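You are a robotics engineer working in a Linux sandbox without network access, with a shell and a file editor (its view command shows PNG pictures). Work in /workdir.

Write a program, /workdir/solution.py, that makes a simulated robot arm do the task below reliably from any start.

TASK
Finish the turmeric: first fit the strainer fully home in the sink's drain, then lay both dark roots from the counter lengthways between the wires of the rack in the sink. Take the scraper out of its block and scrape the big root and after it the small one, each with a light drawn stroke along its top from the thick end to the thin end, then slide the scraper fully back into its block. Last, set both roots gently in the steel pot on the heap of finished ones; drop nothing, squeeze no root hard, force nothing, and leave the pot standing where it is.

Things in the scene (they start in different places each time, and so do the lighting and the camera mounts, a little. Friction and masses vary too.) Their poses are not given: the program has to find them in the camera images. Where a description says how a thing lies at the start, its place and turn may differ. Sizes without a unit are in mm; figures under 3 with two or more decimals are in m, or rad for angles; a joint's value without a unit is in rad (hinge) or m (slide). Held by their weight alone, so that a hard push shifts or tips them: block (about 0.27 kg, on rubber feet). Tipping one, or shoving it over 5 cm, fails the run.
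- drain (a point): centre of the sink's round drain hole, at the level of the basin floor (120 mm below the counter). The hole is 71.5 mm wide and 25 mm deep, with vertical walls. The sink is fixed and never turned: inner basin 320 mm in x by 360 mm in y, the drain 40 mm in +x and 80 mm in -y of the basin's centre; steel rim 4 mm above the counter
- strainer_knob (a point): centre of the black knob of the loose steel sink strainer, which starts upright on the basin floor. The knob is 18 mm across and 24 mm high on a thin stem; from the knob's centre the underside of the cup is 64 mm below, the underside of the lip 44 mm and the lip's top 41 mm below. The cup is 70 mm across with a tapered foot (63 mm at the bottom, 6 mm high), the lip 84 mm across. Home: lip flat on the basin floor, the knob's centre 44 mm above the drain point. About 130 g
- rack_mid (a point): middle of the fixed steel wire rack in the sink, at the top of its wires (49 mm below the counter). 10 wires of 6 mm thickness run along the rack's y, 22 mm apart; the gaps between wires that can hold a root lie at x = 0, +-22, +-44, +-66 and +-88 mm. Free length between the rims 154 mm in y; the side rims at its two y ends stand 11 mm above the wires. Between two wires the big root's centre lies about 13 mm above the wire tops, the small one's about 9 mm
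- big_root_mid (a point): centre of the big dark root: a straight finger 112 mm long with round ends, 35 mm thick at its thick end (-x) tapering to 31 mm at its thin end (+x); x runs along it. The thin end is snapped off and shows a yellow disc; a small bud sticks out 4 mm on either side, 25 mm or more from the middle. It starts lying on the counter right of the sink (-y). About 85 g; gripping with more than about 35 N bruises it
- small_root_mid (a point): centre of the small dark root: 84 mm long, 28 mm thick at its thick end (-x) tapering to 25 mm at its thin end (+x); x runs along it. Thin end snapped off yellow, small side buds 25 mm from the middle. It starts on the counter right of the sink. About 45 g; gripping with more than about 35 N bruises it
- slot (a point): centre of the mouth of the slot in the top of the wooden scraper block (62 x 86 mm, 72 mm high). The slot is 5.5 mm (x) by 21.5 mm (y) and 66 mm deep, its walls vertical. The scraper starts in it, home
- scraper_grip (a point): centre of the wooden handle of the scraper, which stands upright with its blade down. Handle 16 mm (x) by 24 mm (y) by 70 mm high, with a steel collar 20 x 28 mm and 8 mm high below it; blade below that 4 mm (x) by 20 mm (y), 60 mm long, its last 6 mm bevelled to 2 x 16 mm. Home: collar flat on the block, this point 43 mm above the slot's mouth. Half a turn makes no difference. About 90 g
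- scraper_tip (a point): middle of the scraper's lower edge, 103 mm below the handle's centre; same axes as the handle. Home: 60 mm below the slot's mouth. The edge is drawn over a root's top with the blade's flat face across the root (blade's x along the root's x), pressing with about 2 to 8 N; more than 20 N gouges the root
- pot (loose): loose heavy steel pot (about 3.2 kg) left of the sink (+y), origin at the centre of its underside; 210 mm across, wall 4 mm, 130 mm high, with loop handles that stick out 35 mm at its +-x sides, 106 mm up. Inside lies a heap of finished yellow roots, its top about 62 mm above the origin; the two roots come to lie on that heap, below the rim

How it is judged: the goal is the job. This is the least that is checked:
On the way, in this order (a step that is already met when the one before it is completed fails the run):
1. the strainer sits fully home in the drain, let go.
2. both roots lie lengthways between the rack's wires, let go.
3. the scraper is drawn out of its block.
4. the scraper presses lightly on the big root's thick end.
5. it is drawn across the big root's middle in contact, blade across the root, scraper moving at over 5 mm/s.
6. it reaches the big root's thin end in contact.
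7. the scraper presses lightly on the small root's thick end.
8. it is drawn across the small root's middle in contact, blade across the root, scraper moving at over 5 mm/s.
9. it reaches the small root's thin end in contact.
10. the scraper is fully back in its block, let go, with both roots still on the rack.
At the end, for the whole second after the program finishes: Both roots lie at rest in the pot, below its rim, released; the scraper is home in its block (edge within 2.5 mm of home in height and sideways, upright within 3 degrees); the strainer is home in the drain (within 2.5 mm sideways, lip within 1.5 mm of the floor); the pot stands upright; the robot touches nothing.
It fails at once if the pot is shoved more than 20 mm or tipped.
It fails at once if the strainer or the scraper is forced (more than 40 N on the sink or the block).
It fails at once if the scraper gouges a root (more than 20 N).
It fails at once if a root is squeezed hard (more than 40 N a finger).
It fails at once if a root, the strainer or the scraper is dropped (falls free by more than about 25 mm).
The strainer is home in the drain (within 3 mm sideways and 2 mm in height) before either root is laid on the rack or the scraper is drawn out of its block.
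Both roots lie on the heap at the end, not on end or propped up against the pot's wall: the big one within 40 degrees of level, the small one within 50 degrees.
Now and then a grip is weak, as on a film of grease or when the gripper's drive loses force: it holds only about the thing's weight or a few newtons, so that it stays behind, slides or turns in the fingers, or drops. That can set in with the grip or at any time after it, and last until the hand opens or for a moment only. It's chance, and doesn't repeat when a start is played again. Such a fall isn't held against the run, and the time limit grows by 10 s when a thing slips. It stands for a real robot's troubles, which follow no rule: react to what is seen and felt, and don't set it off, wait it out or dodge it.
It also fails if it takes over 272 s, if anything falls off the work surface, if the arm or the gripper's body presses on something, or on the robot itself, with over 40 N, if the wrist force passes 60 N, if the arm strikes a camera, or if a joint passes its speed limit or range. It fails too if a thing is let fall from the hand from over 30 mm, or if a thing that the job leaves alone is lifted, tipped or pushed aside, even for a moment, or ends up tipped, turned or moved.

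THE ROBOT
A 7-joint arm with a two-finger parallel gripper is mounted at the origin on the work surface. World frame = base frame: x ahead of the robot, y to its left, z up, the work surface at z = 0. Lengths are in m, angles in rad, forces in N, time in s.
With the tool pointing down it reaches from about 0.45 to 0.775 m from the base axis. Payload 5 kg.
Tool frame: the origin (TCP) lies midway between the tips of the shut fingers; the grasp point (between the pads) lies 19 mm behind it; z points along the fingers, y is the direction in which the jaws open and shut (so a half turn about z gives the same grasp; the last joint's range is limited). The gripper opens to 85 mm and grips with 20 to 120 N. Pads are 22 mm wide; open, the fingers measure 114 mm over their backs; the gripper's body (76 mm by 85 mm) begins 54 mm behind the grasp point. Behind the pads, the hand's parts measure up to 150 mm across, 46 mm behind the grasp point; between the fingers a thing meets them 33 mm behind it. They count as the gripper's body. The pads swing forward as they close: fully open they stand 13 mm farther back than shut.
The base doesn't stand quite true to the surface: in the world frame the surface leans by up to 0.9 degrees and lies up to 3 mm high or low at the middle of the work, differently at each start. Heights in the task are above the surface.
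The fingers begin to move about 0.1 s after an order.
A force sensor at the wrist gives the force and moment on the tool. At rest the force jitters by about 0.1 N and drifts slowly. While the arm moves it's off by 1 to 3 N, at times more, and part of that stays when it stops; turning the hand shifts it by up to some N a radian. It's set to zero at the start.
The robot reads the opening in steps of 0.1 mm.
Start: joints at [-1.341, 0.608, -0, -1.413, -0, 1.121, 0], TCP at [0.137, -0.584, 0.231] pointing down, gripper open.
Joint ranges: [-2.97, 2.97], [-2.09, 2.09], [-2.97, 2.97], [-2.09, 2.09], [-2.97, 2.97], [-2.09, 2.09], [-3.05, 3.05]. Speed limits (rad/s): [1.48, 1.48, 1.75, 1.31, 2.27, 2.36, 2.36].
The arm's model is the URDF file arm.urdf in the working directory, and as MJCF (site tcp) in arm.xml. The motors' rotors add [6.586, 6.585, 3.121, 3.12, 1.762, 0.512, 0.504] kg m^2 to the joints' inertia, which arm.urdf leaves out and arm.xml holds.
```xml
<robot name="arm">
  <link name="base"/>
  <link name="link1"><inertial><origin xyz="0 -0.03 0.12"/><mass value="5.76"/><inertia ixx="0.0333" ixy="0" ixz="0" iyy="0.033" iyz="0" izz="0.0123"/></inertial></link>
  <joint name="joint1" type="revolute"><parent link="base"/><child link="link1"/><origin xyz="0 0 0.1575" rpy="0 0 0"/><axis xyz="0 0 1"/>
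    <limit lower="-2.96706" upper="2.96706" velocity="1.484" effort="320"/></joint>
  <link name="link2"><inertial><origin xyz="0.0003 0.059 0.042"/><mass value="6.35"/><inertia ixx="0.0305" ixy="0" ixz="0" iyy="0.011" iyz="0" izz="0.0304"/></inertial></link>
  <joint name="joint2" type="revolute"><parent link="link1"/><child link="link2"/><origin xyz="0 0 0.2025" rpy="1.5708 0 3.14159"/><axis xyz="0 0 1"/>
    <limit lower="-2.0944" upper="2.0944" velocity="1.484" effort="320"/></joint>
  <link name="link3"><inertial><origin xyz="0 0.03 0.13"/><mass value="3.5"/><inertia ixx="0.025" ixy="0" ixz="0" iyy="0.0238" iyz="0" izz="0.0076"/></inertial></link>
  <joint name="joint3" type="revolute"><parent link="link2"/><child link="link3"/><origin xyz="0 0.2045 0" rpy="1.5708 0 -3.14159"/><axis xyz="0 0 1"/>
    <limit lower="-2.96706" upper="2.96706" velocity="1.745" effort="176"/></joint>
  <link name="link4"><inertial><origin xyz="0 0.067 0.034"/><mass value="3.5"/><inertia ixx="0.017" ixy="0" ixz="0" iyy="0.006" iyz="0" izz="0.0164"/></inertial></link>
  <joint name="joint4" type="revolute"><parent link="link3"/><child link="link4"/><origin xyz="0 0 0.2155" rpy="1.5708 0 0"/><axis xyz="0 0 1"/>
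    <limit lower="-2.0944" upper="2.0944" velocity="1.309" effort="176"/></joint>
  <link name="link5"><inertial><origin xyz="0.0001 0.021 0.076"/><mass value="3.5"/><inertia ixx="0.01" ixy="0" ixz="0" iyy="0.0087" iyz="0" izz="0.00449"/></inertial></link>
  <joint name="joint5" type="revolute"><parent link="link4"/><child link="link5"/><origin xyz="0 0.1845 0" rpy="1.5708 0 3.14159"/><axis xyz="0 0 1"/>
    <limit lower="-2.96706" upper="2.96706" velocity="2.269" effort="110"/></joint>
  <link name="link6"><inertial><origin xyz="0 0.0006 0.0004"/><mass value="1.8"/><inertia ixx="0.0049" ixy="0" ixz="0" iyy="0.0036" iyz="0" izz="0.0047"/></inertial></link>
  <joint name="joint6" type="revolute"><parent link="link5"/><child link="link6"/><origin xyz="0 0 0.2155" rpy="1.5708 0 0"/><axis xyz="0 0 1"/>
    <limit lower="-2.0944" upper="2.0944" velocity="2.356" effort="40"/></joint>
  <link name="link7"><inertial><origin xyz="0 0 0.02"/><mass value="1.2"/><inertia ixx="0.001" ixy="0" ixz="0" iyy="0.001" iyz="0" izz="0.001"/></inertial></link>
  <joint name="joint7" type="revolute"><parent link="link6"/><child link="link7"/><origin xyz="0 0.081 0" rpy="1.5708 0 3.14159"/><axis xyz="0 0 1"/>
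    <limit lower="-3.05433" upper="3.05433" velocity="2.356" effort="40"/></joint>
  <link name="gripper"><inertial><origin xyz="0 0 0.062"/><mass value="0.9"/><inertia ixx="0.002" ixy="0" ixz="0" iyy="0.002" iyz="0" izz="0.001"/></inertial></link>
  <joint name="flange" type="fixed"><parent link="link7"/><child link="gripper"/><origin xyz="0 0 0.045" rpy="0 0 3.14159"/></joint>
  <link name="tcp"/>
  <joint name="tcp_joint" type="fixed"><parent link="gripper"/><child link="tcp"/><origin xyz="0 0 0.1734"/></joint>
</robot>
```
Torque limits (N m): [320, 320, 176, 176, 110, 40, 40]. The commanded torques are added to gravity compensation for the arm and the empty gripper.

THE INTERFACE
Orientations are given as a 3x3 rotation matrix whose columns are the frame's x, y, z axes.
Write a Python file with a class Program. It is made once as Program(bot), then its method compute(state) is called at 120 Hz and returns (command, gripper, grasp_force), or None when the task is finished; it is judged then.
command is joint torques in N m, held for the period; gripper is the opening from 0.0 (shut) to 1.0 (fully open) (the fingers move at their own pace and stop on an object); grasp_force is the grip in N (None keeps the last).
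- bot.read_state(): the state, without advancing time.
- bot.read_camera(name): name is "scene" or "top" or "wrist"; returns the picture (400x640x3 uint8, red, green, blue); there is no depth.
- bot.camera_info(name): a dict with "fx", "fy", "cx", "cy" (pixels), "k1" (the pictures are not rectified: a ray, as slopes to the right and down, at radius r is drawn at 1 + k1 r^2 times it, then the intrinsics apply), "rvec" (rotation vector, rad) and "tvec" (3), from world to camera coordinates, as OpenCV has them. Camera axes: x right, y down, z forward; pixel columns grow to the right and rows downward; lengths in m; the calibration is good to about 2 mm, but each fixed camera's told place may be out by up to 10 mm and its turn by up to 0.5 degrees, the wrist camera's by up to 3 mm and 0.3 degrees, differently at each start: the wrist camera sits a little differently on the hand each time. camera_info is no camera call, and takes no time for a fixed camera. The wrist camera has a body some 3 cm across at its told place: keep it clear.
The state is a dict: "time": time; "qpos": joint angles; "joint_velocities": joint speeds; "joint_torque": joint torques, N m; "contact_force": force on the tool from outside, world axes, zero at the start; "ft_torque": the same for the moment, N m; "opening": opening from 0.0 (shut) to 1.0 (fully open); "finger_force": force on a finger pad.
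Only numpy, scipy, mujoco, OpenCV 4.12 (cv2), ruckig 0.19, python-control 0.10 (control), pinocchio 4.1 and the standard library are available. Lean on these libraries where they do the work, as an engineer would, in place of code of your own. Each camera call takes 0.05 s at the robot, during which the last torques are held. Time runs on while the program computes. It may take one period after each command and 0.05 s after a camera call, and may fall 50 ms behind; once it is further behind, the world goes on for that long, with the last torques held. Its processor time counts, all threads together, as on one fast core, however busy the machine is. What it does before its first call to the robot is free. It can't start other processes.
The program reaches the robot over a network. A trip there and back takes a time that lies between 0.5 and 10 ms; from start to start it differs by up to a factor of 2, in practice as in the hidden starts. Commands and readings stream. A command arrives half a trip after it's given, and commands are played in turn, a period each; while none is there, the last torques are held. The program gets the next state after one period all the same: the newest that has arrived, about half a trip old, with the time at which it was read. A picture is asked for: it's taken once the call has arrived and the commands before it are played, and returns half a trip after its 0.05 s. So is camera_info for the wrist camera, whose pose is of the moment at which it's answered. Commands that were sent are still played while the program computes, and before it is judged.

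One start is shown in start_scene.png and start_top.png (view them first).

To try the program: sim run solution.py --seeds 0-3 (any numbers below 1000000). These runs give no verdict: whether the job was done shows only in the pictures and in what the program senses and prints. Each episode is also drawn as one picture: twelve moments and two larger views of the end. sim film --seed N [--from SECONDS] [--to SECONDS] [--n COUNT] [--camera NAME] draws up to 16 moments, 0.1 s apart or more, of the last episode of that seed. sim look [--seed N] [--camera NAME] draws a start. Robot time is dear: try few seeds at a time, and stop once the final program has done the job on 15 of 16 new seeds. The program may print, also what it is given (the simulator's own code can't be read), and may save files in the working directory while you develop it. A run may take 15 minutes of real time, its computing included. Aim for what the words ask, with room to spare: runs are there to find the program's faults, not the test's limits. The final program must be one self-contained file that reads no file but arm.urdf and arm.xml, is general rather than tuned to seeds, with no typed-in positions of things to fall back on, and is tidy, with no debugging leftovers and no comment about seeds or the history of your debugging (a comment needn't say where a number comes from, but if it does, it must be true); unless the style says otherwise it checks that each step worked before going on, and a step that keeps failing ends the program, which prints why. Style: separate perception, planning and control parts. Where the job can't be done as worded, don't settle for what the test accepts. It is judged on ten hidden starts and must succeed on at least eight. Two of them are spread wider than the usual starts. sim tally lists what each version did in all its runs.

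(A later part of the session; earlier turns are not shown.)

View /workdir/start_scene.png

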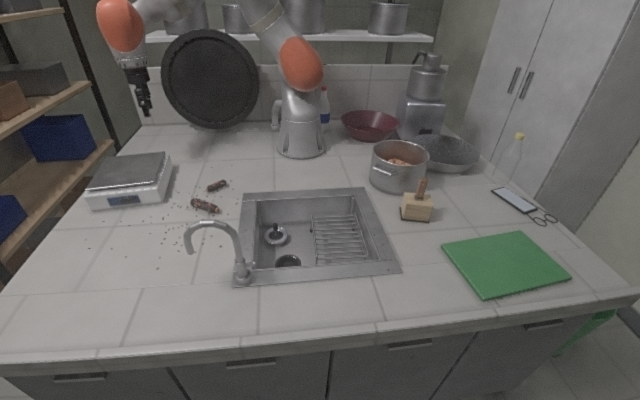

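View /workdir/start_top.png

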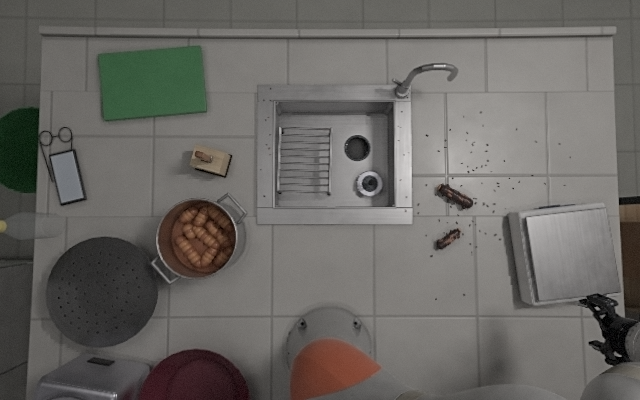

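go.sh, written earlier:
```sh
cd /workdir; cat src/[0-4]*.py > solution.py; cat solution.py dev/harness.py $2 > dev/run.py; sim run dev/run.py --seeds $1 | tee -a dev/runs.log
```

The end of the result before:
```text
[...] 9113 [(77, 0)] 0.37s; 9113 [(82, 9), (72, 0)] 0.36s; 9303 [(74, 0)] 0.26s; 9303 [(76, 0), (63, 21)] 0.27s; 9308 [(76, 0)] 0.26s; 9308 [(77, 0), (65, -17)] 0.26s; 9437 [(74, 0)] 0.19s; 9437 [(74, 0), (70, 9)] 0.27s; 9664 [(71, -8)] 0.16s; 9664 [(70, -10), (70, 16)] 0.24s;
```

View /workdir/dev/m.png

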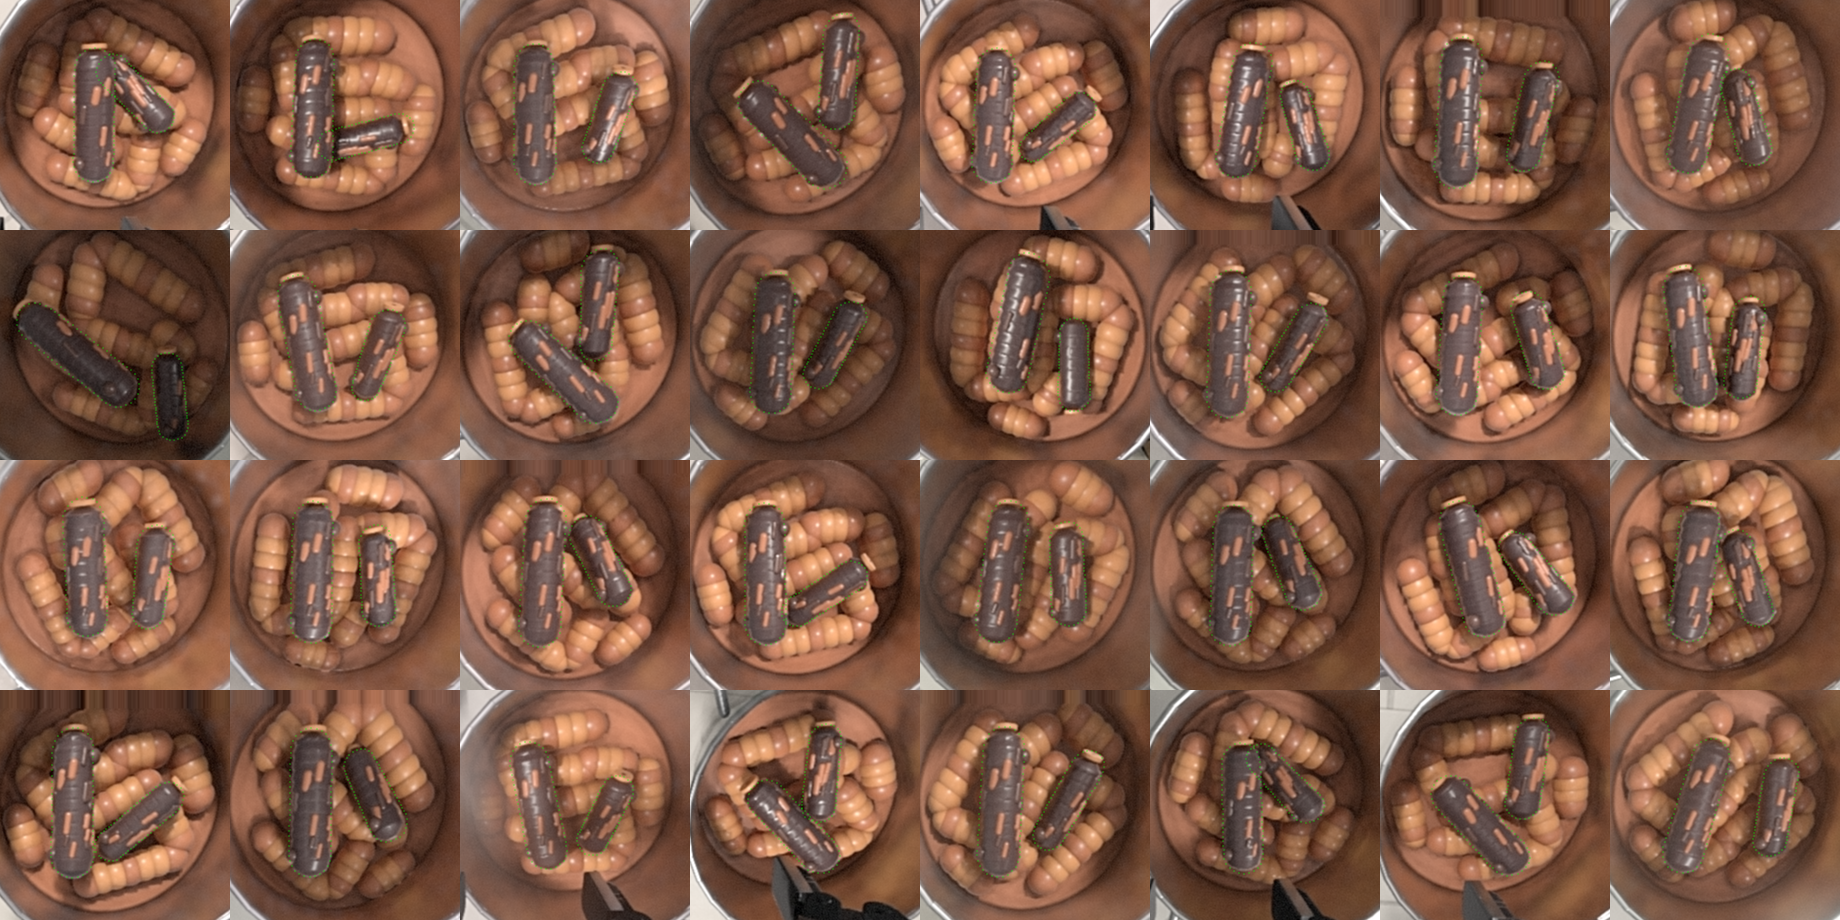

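```bash
cd /workdir && dev/py - <<'E'
from ed import *
sub(3,'''                    scene.roots[name] = root
        raise StepFailed(f"the {name} is nowhere to be seen")''','''                    self.hand.change_viewpoint()
        raise JobFailed(f"the {name} fell and is nowhere to be seen")''')
sub(3,'np.radians(42)','np.radians(45)')
from lib import *
L,V=load(229)
for a in (49.8,59.9,69.8):
    m=L[(L[:,0]>a-.1)&(L[:,0]<a+1.1)][::12];print((m[:,[6,10]]*1e3).T.round(1),m[:,11].round(1))
E
cat dev/inject.py dev/i_root.py; bash dev/go.sh 2000 dev/savefail.py; bash dev/go.sh 2001 "dev/inject.py dev/i_root.py dev/savefail.py"
```

```text
[[ 7.5  7.5  7.5  7.3  6.5  8.3 13.3 18.9 23.8 25.9 26.3 32.7]
 [25.8 25.8 25.8 25.7 26.5 26.5 26.5 26.5 19.6 14.9 13.9  0.7]] [23.5 23.6 23.6 22.8  4.7  4.4  4.2  4.   4.1  4.8  4.6  0. ]
[[ 8.1  8.1  8.1  8.1  8.2  8.6 12.4 18.  23.3 26.3 27.4 30.5]
 [26.4 26.5 26.5 26.5 26.5 26.5 26.5 26.5 26.1 12.4  9.2  0.3]] [6.1 5.9 5.8 5.8 5.7 5.5 5.  4.8 5.1 7.5 5.9 0. ]
[[ 9.3  9.3  9.3  9.3  9.3  9.9 15.  20.7 26.2 26.9 27.  27.1]
 [25.8 25.8 25.8 25.8 25.8 25.8 25.8 25.8 25.8 25.8 25.8 25.8]] [23.6 23.6 23.6 23.7 23.7 23.4 23.4 23.4 23.4 23.4 23.5 23.5]

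_J=[];_ji=Job.__init__
def _jinit(s,*a):_ji(s,*a);_J.append(s)
Job.__init__=_jinit
_P2=Program
class Program(_P2):
    until=0;plan=None
    def compute(s,st):
        r=super().compute(st);j=_J[0];p=s.arm.target.p
        if s.plan is None:
            g=np.random.default_rng(int(s.id));s.plan=_PLAN(g)
        for c in s.plan:
            if c(j,p):s.plan.remove(c);s.until=st['time']+.3;s.w=st['opening']+.06;print('INJECT',p);break
        if r and st['time']<s.until:r=(r[0],s.w,r[2])
        return r
def _PLAN(g):
    a,b=g.uniform(-.3,.03),g.uniform(.1,.3);n=g.permutation(['big root','small root'])
    return [lambda j,p:j.carried==n[0] and j.unscraped and p[1]>a,lambda j,p:j.carried==n[1] and not j.unscraped and p[1]>b]
seed 2000: ran (147.03 s, 0.91 s of it while the program computed)
  peaks (forces smoothed over 0.04 s; joint_speed as a share of its limit): {'wrist_N': 7.2, 'joint_speed': 0.7}
  printed:
    [0.0 v-1] id 8890
    [145.4 v55] Done: the strainer and the scraper are home and both scraped roots are in the pot.
seed 2000 drawn, picture: /workdir/pics/film_50_2000.png
1 run
seed 2001: stopped at 65.17 s: the force at the wrist passed 60 N (65.17 s, 0.42 s of it while the program computed)
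  peaks (forces smoothed over 0.04 s; joint_speed as a share of its limit): {'wrist_N': 76.04, 'joint_speed': 0.7}
  printed:
    [0.0 v-1] id 4747
    [54.8 v21] INJECT [ 0.5578 -0.1344  0.0429]
    [55.6 v21] Setback in laying the roots on the rack: it slipped out of the fingers.
seed 2001 drawn, picture: /workdir/pics/film_51_2001.png
1 run
```

```bash
cd /workdir && sim film --seed 2001 --from 55 --to 65.2 --n 16 --camera wrist; tail -5 dev/data/4747.txt
```

View /workdir/pics/film_51_2001.png

View /workdir/pics/part_5_2001.png

```text
picture: /workdir/pics/part_5_2001.png
[51.5 v19] touch False moved [ 0.     0.    -0.022] Fz -0.4..0.9 Fxy 0.8 ff 0.0 open 0.0425
[52.2 v19] grip None moved [0. 0. 0.] Fz -0.2..4.6 Fxy 0.9 ff 23.9 open 0.0259
[53.3 v21] heldroot True sma c[ 0.002   0.     -0.0087] a[1. 0. 0.] slip 0.0000
[54.8 v21] >>> INJECT [ 0.5578 -0.1344  0.0429]
[55.6 v21] >>> Setback in laying the roots on the rack: it slipped out of the fingers.
```

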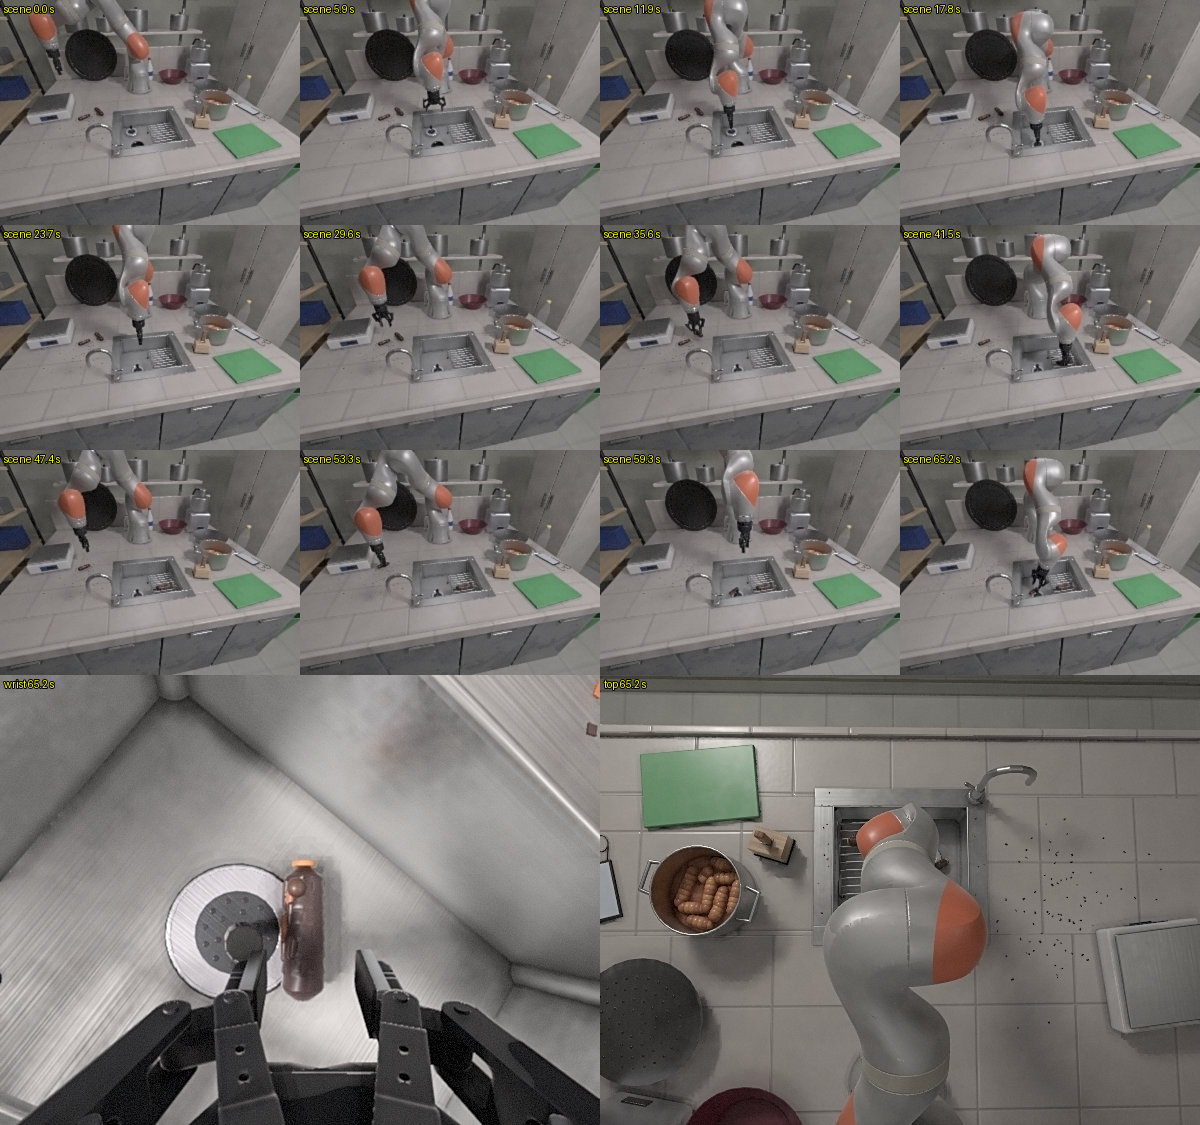

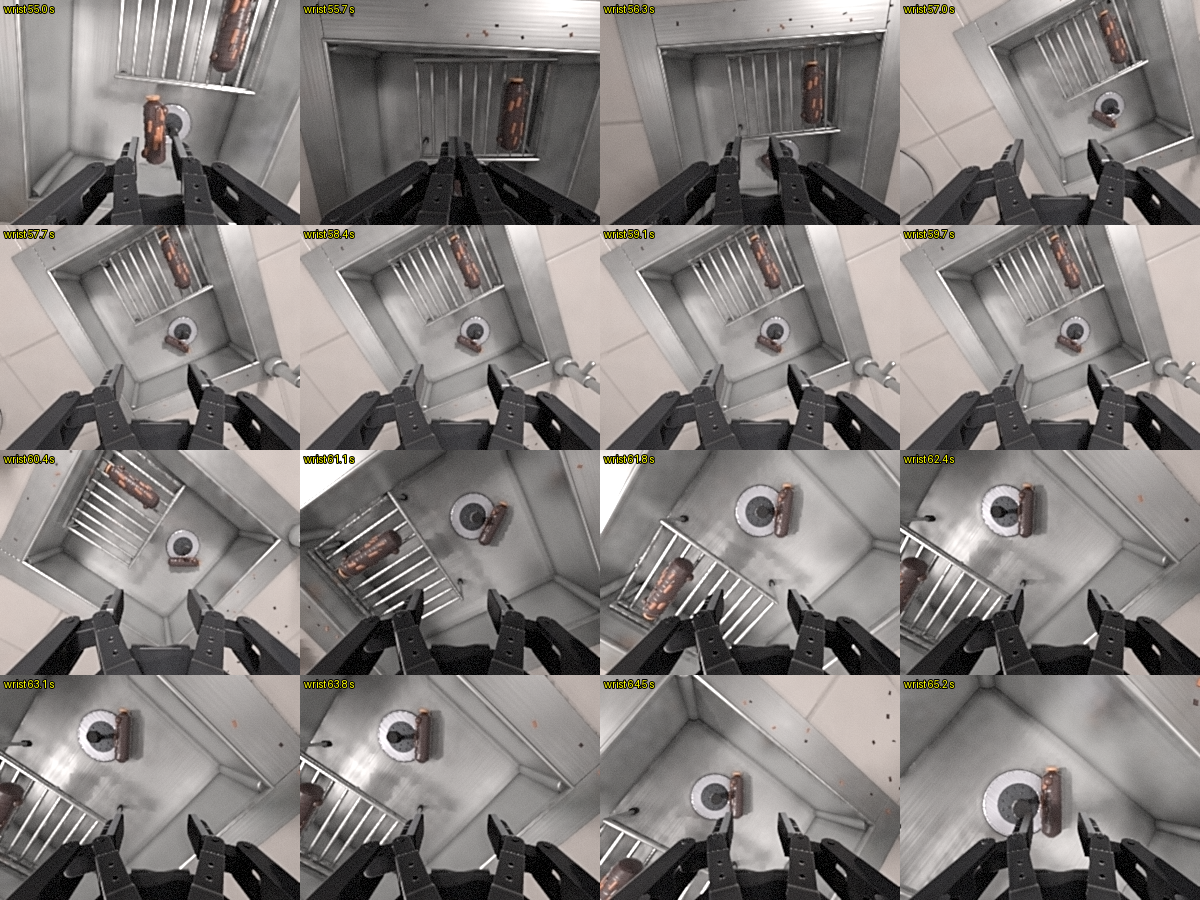

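```bash
cd /workdir && dev/py - <<'E'
from ed import *
sub(3,'''        body = self.hand.points(opening)
        slope =''','''        body = self.hand.points(opening)
        body = np.vstack([body, body - APPROACH * UP])
        slope =''')
sub(3,'''        yield from self.hand.travel(grasp.shifted(-0.022 * grasp.R[:, 2]), opening)
        yield from arm.tare()
        if (yield from arm.touch(0.022, 0.018,''','''        yield from self.hand.reach(grasp.shifted(-APPROACH * grasp.R[:, 2]), opening, [root.name])
        yield from arm.tare()
        if (yield from arm.touch(APPROACH, 0.018,''')
sub(3,'''RELEASE_GAP =''','''APPROACH = 0.022      # the last stretch to a root, which is made along the fingers by feel
RELEASE_GAP =''')
sub(3,'''    def look(self,''','''    def reach(self, goal, opening, without):
        """Travel to a pose, coming down by feel for as long as anything stands close by."""
        points = goal.apply(self.points(opening))
        depth = np.max(self.scene.heights(points, 0.02, without) - points[:, 2])
        if depth < 0:
            return (yield from self.travel(goal, opening))
        yield from self.travel(goal.shifted((depth + 0.008) * UP), opening)
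        yield from self.arm.tare()
        if (yield from self.arm.touch(depth + 0.008, 0.025, threshold=4)):
            raise StepFailed("the hand met something on its way down")

    def look(self,''')
E
bash dev/go.sh 2001-2003 "dev/inject.py dev/i_root.py dev/savefail.py"
```

```text
seed 2001: ran (188.57 s, 0.99 s of it while the program computed)
  peaks (forces smoothed over 0.04 s; joint_speed as a share of its limit): {'wrist_N': 7.75, 'joint_speed': 0.7}
  printed:
    [0.0 v-1] id 4747
    [34.3 v13] Setback in laying the roots on the rack: it slipped out of the fingers.
    [61.5 v24] INJECT [ 0.5578 -0.1345  0.0428]
    [62.2 v24] Setback in laying the roots on the rack: it slipped out of the fingers.
    [145.9 v54] INJECT [0.6125 0.2453 0.1858]
    [146.8 v54] Setback in setting the roots in the pot: it slipped out of the fingers.
    [173.1 v64] Setback in setting the roots in the pot: the hand has no room or reach there.
    [177.3 v66] Setback in setting the roots in the pot: the hand has no room or reach there.
    [183.0 v68] Setback in setting the roots in the pot: the hand has no room or reach there.
    [187.2 v70] Setback in setting the roots in the pot: the hand has no room or reach there.
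seed 2002: ran (160.22 s, 1.38 s of it while the program computed)
  peaks (forces smoothed over 0.04 s; joint_speed as a share of its limit): {'wrist_N': 7.91, 'joint_speed': 0.7}
  printed:
    [0.0 v-1] id 229
    [53.5 v21] INJECT [ 0.5364 -0.0082  0.0445]
    [54.3 v21] Setback in laying the roots on the rack: it slipped out of the fingers.
    [127.1 v48] INJECT [0.5012 0.2844 0.1853]
    [127.8 v48] Setback in setting the roots in the pot: it slipped out of the fingers.
    [158.6 v61] Done: the strainer and the scraper are home and both scraped roots are in the pot.
seed 2003: ran (75.59 s, 0.6 s of it while the program computed)
  peaks (forces smoothed over 0.04 s; joint_speed as a share of its limit): {'wrist_N': 7.96, 'joint_speed': 0.7}
  printed:
    [0.0 v-1] id 3349
    [55.2 v21] INJECT [ 0.6    -0.1123  0.0426]
    [56.0 v21] Setback in laying the roots on the rack: it slipped out of the fingers.
    [63.5 v25] Setback in laying the roots on the rack: the hand has no room or reach there.
    [66.3 v27] Setback in laying the roots on the rack: the hand has no room or reach there.
    [68.9 v29] Setback in laying the roots on the rack: the hand has no room or reach there.
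    [71.6 v31] Setback in laying the roots on the rack: the hand has no room or reach there.
    [74.3 v33] Setback in laying the roots on the rack: the hand has no room or reach there.
    [74.3 v33] Stopped: 6 tries failed at laying the roots on the rack: the hand has no room or reach there
seed 2001 drawn, picture: /workdir/pics/film_54_2001.png
seed 2002 drawn, picture: /workdir/pics/film_54_2002.png
seed 2003 drawn, picture: /workdir/pics/film_54_2003.png
3 run
```

```bash
cd /workdir && for i in 4747 3349; do grep -E "calibrate|locate_rack|fit_block|fit_pot" dev/data/$i.txt; grep fit_root dev/data/$i.txt | tail -2; done; dev/py - <<'E'
from lib import *
sheet([load(4747)[1][k] for k in (58,-1)]+[load(3349)[1][k] for k in (23,-1)],2)
E
```

View /workdir/dev/m.png

```text
[8.0 v4] calibrate_on_sink P[ 0.6075 -0.0934 -0.1195] yaw-0.000 z[0.005 0.055] P[ 0.4876 -0.1228 -0.0979] yaw-0.000 z[0.005 0.055] P[ 0.0771 -0.0063 -0.1442] yaw1.569 z[-0.293  0.003] q0.98
[25.1 v10] locate_rack P[ 0.5995  0.0776 -0.0497] yaw0.030 z[0. 0.] q0.00
[90.5 v37] fit_block P[0.6159 0.3225 0.0681] yaw2.852 z[0. 0.] q1.00
[132.9 v49] fit_block P[0.6156 0.3226 0.068 ] yaw2.842 z[0. 0.] q0.89
[134.3 v50] fit_pot [0.4889 0.4716 0.1249] q1.00
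[180.7 v68] fit_root 0.7500 big c[0.5466 0.2976 0.0123] a[ 0.02 -1.   -0.  ] q0.75
[184.9 v70] fit_root 0.7788 big c[0.546  0.2986 0.0126] a[ 0.05 -1.   -0.  ] q0.78
[8.0 v4] calibrate_on_sink P[ 0.6044 -0.0652 -0.1213] yaw0.000 z[-0.022  0.04 ] P[ 0.4738 -0.0919 -0.1009] yaw0.000 z[-0.022  0.04 ] P[ 0.0765 -0.0071 -0.1442] yaw1.569 z[-0.294  0.004] q0.97
[25.3 v10] locate_rack P[ 0.5986  0.1107 -0.0494] yaw-0.020 z[0. 0.] q0.00
[70.7 v31] fit_root 0.7212 sma c[ 0.5654  0.0646 -0.1069] a[ 0.99  0.11 -0.  ] q0.72
[73.4 v33] fit_root 0.6442 sma c[ 0.5703  0.0645 -0.1072] a[ 0.99  0.13 -0.  ] q0.64
```

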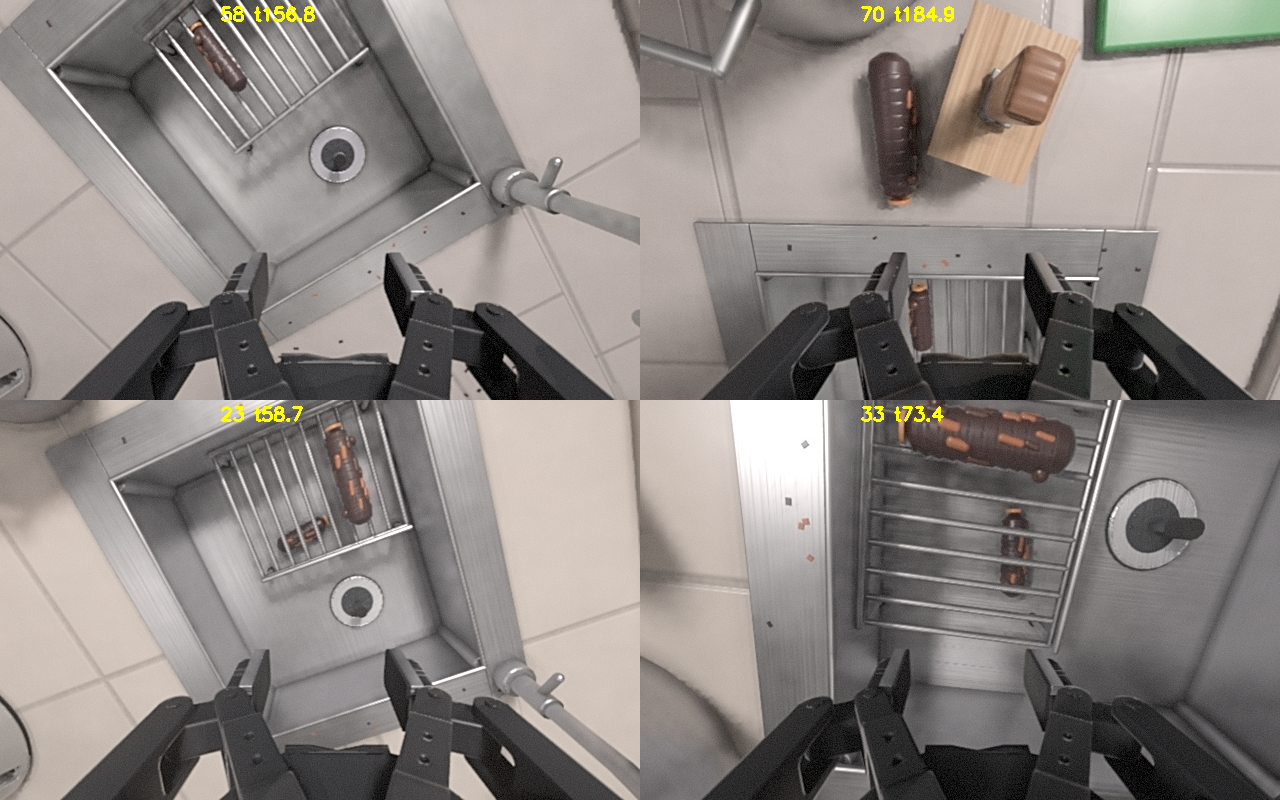

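```bash
cd /workdir && cp src/3_plan.py /tmp/plan.bak && dev/py - <<'E'
from ed import *
sub(3,'''        from_slot = level_distance(points, self.slot.p)
''','''        from_slot = level_distance(points, self.slot.p)
        from_block = (np.abs(self.slot.local(points)) - BLOCK_HALF)[:, :2].max(axis=1)
''')
sub(3,'(from_slot < 0.053 + margin,','(from_block < 0.003 + margin,')
from lib import *
import types
L,V=load(4747)
j=Job.__new__(Job);j.scene=s=Scene();j.arm=Arm({'qpos':[.4,.6,0,-1.4,0,1.1,0]});j.hand=Hand(j.arm,types.SimpleNamespace(mount=V[-1].tool.inverse()@V[-1].camera),s)
A=np.array;s.drain=A([.6075,-.0934,-.121]);s.strainer=Pose(s.drain+.003*UP,np.eye(3));s.rack=Pose(A([.5995,.0776,-.05]),np.eye(3));s.slot=Pose(A([.6156,.3226,.068]),turn(2.84*UP));s.pot=A([.4889,.4716,.125])
r=BIG_ROOT.at(A([.546,.2986,.0126]),unit(A([.04,-1,0])));s.roots={r.name:r}
g=j.root_grasp(r,.049)
try:
    while 1:next(g)
except StopIteration as e:print(e.value,s.crowding(e.value.apply(j.hand.points(.049))+.012*UP,[r.name]))
except StepFailed as e:print(e)
E
```

```text
the hand has no room or reach there
```

```bash
cd /workdir && cp /tmp/plan.bak src/3_plan.py && cat src/[0-4]*.py > solution.py && awk 'length>100' solution.py; grep -niE "seed|debug|todo|open\(" solution.py; md5sum solution.py; sim run solution.py --seeds 3000-3005 | tee -a dev/runs.log
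```

```text
987e4e367d85e421b5b2c6f2866805aa  solution.py
seed 3000: ran (146.89 s, 0.73 s of it while the program computed)
  peaks (forces smoothed over 0.04 s; joint_speed as a share of its limit): {'wrist_N': 7.2, 'joint_speed': 0.74}
  printed:
    Done: the strainer and the scraper are home and both scraped roots are in the pot.
seed 3001: ran (152.14 s, 0.75 s of it while the program computed)
  peaks (forces smoothed over 0.04 s; joint_speed as a share of its limit): {'wrist_N': 8.05, 'joint_speed': 0.7}
  printed:
    Done: the strainer and the scraper are home and both scraped roots are in the pot.
seed 3002: ran (149.71 s, 0.74 s of it while the program computed)
  peaks (forces smoothed over 0.04 s; joint_speed as a share of its limit): {'wrist_N': 7.41, 'joint_speed': 0.7}
  printed:
    Done: the strainer and the scraper are home and both scraped roots are in the pot.
seed 3003: ran (150.2 s, 0.76 s of it while the program computed)
  peaks (forces smoothed over 0.04 s; joint_speed as a share of its limit): {'wrist_N': 8.39, 'joint_speed': 0.7}
  printed:
    Done: the strainer and the scraper are home and both scraped roots are in the pot.
seed 3004: ran (184.59 s, 0.78 s of it while the program computed)
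  peaks (forces smoothed over 0.04 s; joint_speed as a share of its limit): {'wrist_N': 7.56, 'joint_speed': 0.73}
  printed:
    Setback in scraping the roots: the scraper slid 8 mm in the fingers.
    Done: the strainer and the scraper are home and both scraped roots are in the pot.
seed 3005: ran (149.45 s, 0.63 s of it while the program computed)
  peaks (forces smoothed over 0.04 s; joint_speed as a share of its limit): {'wrist_N': 7.51, 'joint_speed': 0.7}
  printed:
    Done: the strainer and the scraper are home and both scraped roots are in the pot.
seed 3000 drawn, picture: /workdir/pics/film_60_3000.png
seed 3001 drawn, picture: /workdir/pics/film_60_3001.png
seed 3002 drawn, picture: /workdir/pics/film_60_3002.png
seed 3003 drawn, picture: /workdir/pics/film_60_3003.png
seed 3004 drawn, picture: /workdir/pics/film_60_3004.png
seed 3005 drawn, picture: /workdir/pics/film_60_3005.png
6 run
```

```bash
cd /workdir && sim run solution.py --seeds 3006-3010 | tee -a dev/runs.log
```

```text
seed 3006: ran (171.24 s, 0.72 s of it while the program computed)
  peaks (forces smoothed over 0.04 s; joint_speed as a share of its limit): {'wrist_N': 7.33, 'joint_speed': 0.7}
  printed:
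    Setback in laying the roots on the rack: the big root slid in the fingers.
    Setback in setting the roots in the pot: it slipped out of the fingers.
    Done: the strainer and the scraper are home and both scraped roots are in the pot.
seed 3007: ran (150.67 s, 0.68 s of it while the program computed)
  peaks (forces smoothed over 0.04 s; joint_speed as a share of its limit): {'wrist_N': 8.06, 'joint_speed': 0.76}
  printed:
    Done: the strainer and the scraper are home and both scraped roots are in the pot.
seed 3008: ran (157.35 s, 0.87 s of it while the program computed)
  peaks (forces smoothed over 0.04 s; joint_speed as a share of its limit): {'wrist_N': 8.2, 'joint_speed': 0.7}
  printed:
    Setback in laying the roots on the rack: the big root slid in the fingers.
    Done: the strainer and the scraper are home and both scraped roots are in the pot.
seed 3009: ran (167.86 s, 0.89 s of it while the program computed)
  peaks (forces smoothed over 0.04 s; joint_speed as a share of its limit): {'wrist_N': 7.7, 'joint_speed': 0.7}
  printed:
    Setback in scraping the roots: the scraper slid 13 mm in the fingers.
    Setback in setting the roots in the pot: it slipped out of the fingers.
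    Done: the strainer and the scraper are home and both scraped roots are in the pot.
seed 3010: ran (149.41 s, 0.84 s of it while the program computed)
  peaks (forces smoothed over 0.04 s; joint_speed as a share of its limit): {'wrist_N': 8.17, 'joint_speed': 0.7}
  printed:
    Done: the strainer and the scraper are home and both scraped roots are in the pot.
seed 3006 drawn, picture: /workdir/pics/film_65_3006.png
seed 3007 drawn, picture: /workdir/pics/film_65_3007.png
seed 3008 drawn, picture: /workdir/pics/film_65_3008.png
seed 3009 drawn, picture: /workdir/pics/film_65_3009.png
seed 3010 drawn, picture: /workdir/pics/film_65_3010.png
5 run
```

```bash
cd /workdir && sim run solution.py --seeds 3011-3015 | tee -a dev/runs.log; dev/py - <<'E'
import cv2,glob,numpy as np
ims=[]
for s in range(3000,3016):
    im=cv2.imread(glob.glob('pics/film_*_%d.png'%s)[-1])[760:1040,600:1020];im=cv2.resize(im,None,fx=1.25,fy=1.25,interpolation=cv2.INTER_CUBIC);cv2.putText(im,str(s),(440,20),0,.7,(0,255,255),2);ims.append(im)
cv2.imwrite('dev/m.png',np.vstack([np.hstack(ims[i:i+4]) for i in range(0,16,4)]))
E
```

View /workdir/dev/m.png

```bash
cd /workdir && sim tally | tail -40; md5sum solution.py; wc -l solution.py
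```

```text
seed 3011: ran (148.76 s, 0.78 s of it while the program computed)
  peaks (forces smoothed over 0.04 s; joint_speed as a share of its limit): {'wrist_N': 7.9, 'joint_speed': 0.7}
  printed:
    Setback in seating the strainer: it slid in the fingers.
    Done: the strainer and the scraper are home and both scraped roots are in the pot.
seed 3012: ran (145.68 s, 0.94 s of it while the program computed)
  peaks (forces smoothed over 0.04 s; joint_speed as a share of its limit): {'wrist_N': 7.4, 'joint_speed': 0.7}
  printed:
    Done: the strainer and the scraper are home and both scraped roots are in the pot.
seed 3013: ran (148.32 s, 0.83 s of it while the program computed)
  peaks (forces smoothed over 0.04 s; joint_speed as a share of its limit): {'wrist_N': 7.54, 'joint_speed': 0.76}
  printed:
    Done: the strainer and the scraper are home and both scraped roots are in the pot.
seed 3014: ran (149.94 s, 0.77 s of it while the program computed)
  peaks (forces smoothed over 0.04 s; joint_speed as a share of its limit): {'wrist_N': 8.02, 'joint_speed': 0.7}
  printed:
    Done: the strainer and the scraper are home and both scraped roots are in the pot.
seed 3015: ran (160.02 s, 0.85 s of it while the program computed)
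  peaks (forces smoothed over 0.04 s; joint_speed as a share of its limit): {'wrist_N': 7.64, 'joint_speed': 0.7}
  printed:
    Setback in laying the roots on the rack: it slipped out of the fingers.
    Done: the strainer and the scraper are home and both scraped roots are in the pot.
seed 3011 drawn, picture: /workdir/pics/film_70_3011.png
seed 3012 drawn, picture: /workdir/pics/film_70_3012.png
seed 3013 drawn, picture: /workdir/pics/film_70_3013.png
seed 3014 drawn, picture: /workdir/pics/film_70_3014.png
seed 3015 drawn, picture: /workdir/pics/film_70_3015.png
5 run
```

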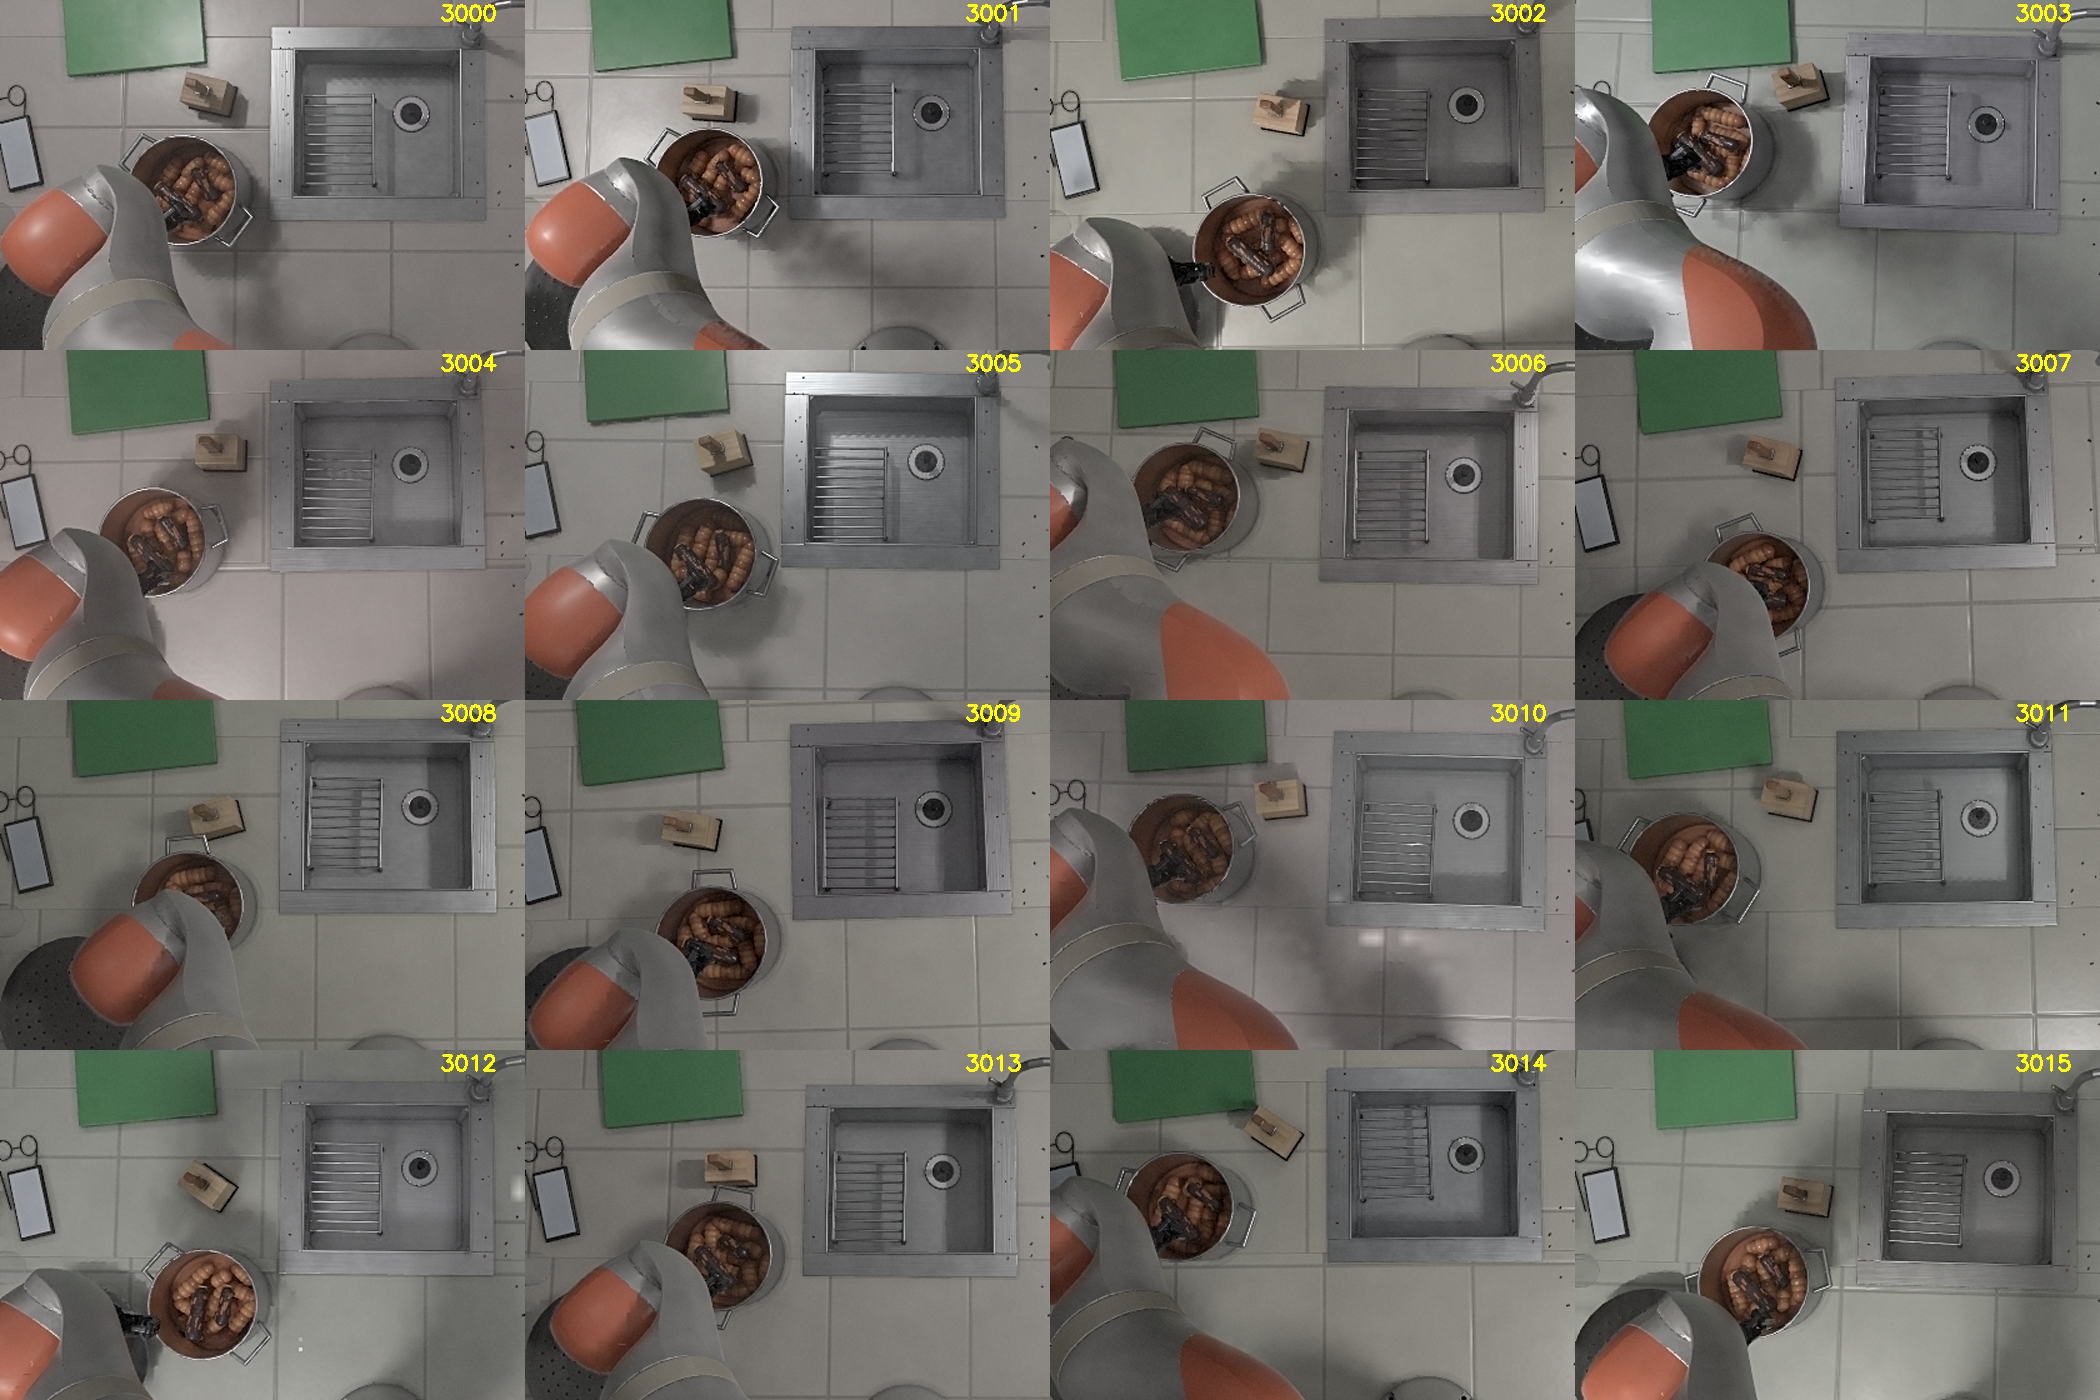

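```text
versions 1-8: 20 runs
version 9, dev/run.py: 8 runs, on seeds 14-21; peak wrist force 8 N, highest fall 1 mm, largest shift of a thing to be left alone 0 mm
version 10, dev/run.py: 4 runs, on seeds 517,522,544,546; peak wrist force 8 N, highest fall 110 mm, largest shift of a thing to be left alone 0 mm
version 11, dev/run.py: 2 runs, on seeds 517,544; peak wrist force 51 N, highest fall 1 mm, largest shift of a thing to be left alone 0 mm
version 12, dev/run.py: 1 runs, on seeds 522; peak wrist force 31 N, highest fall 15 mm, largest shift of a thing to be left alone 0 mm
version 13, dev/run.py: 1 runs, on seeds 522; peak wrist force 8 N, highest fall 0 mm, largest shift of a thing to be left alone 0 mm
version 14, dev/run.py: 8 runs, on seeds 1000-1007; peak wrist force 9 N, highest fall 0 mm, largest shift of a thing to be left alone 0 mm
version 15, dev/run.py: 4 runs, on seeds 2000-2003; peak wrist force 100 N, highest fall 4 mm, largest shift of a thing to be left alone 2 mm
version 16, dev/run.py: 1 runs, on seeds 2000; peak wrist force 8 N, highest fall 0 mm, largest shift of a thing to be left alone 0 mm
version 17, dev/run.py: 1 runs, on seeds 2000; peak wrist force 7 N, highest fall 0 mm, largest shift of a thing to be left alone 0 mm
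version 18, dev/run.py: 1 runs, on seeds 2001; peak wrist force 76 N, highest fall 59 mm, largest shift of a thing to be left alone 0 mm
version 19, dev/run.py: 3 runs, on seeds 2001-2003; peak wrist force 8 N, highest fall 127 mm, largest shift of a thing to be left alone 0 mm
version 20, solution.py as it stands: 16 runs, on seeds 3000-3015; peak wrist force 8 N, highest fall 1 mm, largest shift of a thing to be left alone 0 mm
987e4e367d85e421b5b2c6f2866805aa  solution.py
1928 solution.py
```

```bash
cd /workdir && dev/py - <<'E'
import cv2,glob,numpy as np
ims=[]
for s in range(3000,3016):
    im=cv2.imread(glob.glob('pics/film_*_%d.png'%s)[-1])[675:1005,150:570].copy();cv2.putText(im,str(s),(5,20),0,.7,(0,255,255),2);ims.append(im)
cv2.imwrite('dev/m.png',np.vstack([np.hstack(ims[i:i+4]) for i in range(0,16,4)]))
E
```

View /workdir/dev/m.png

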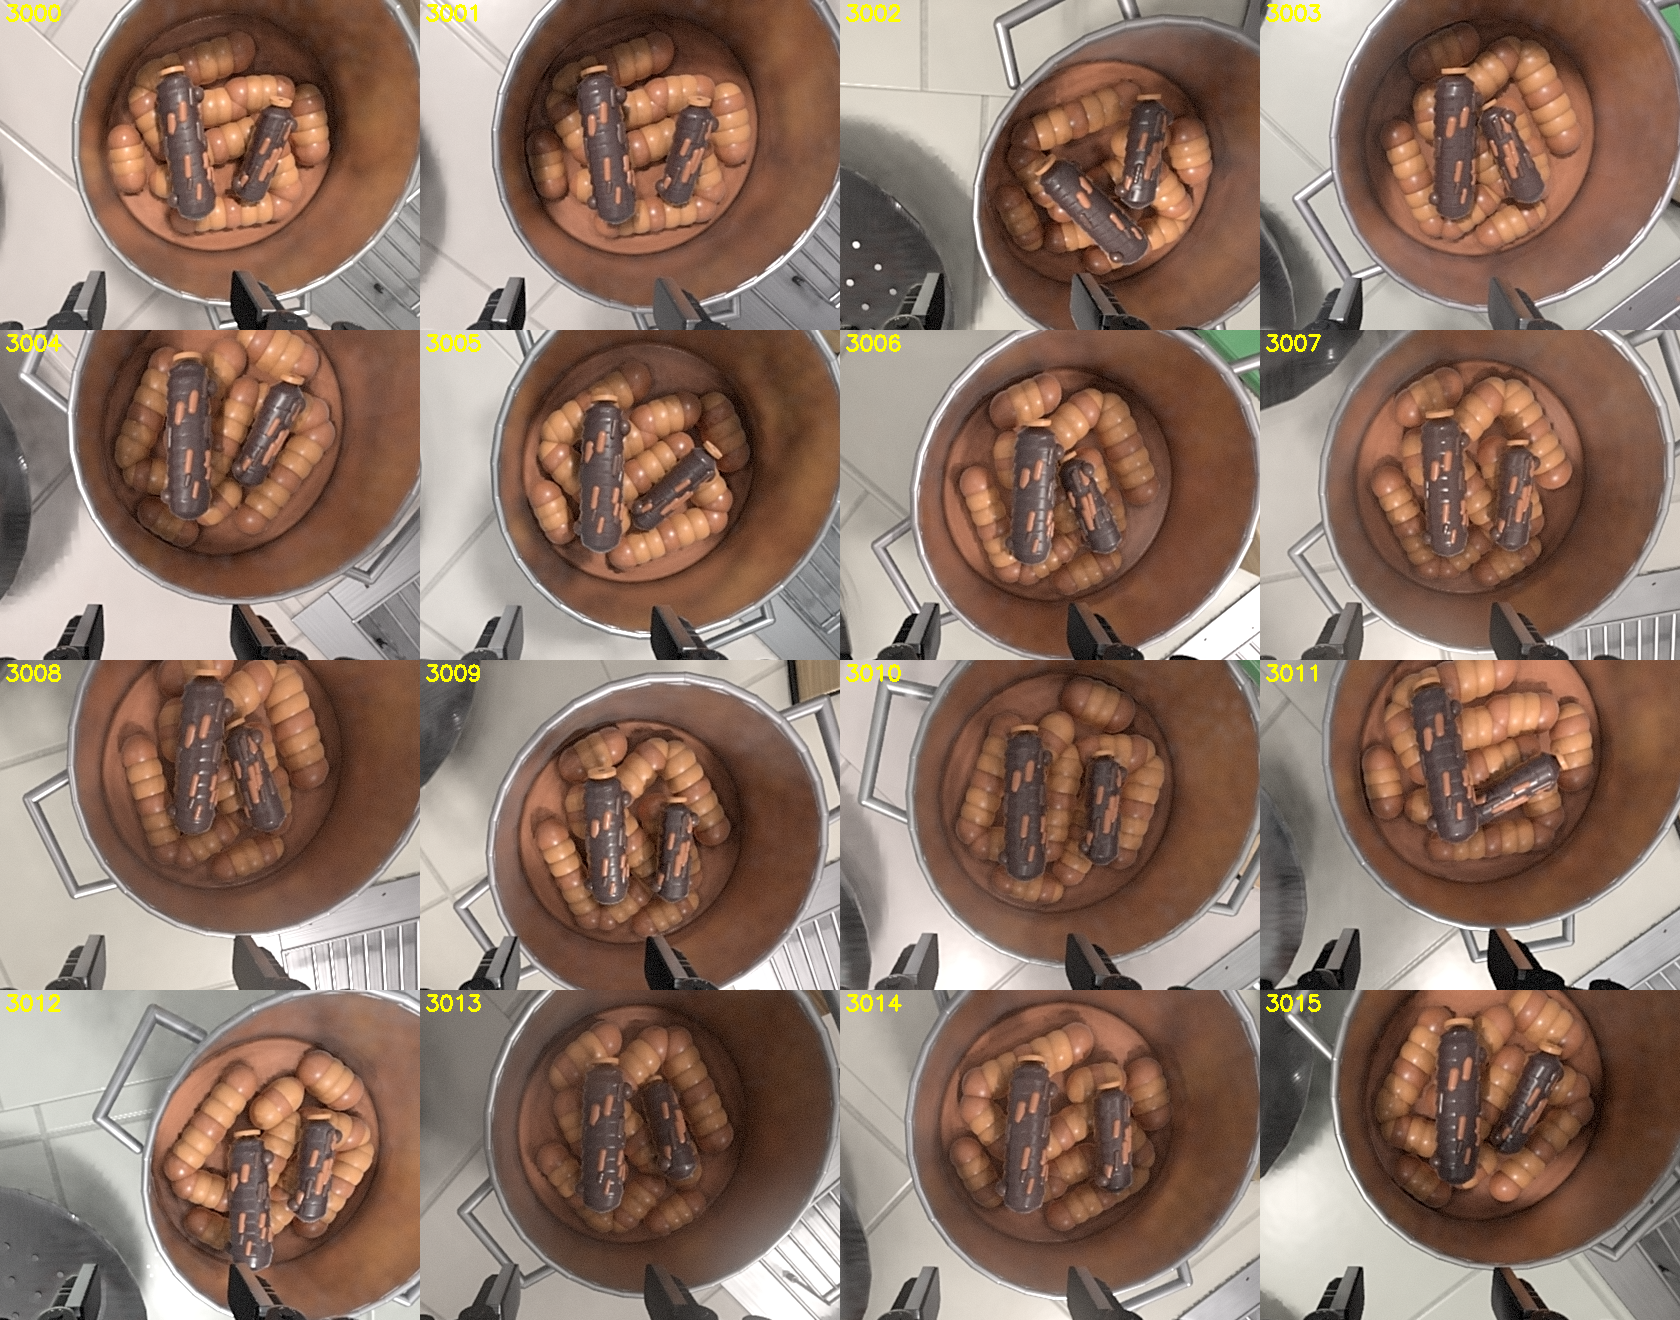

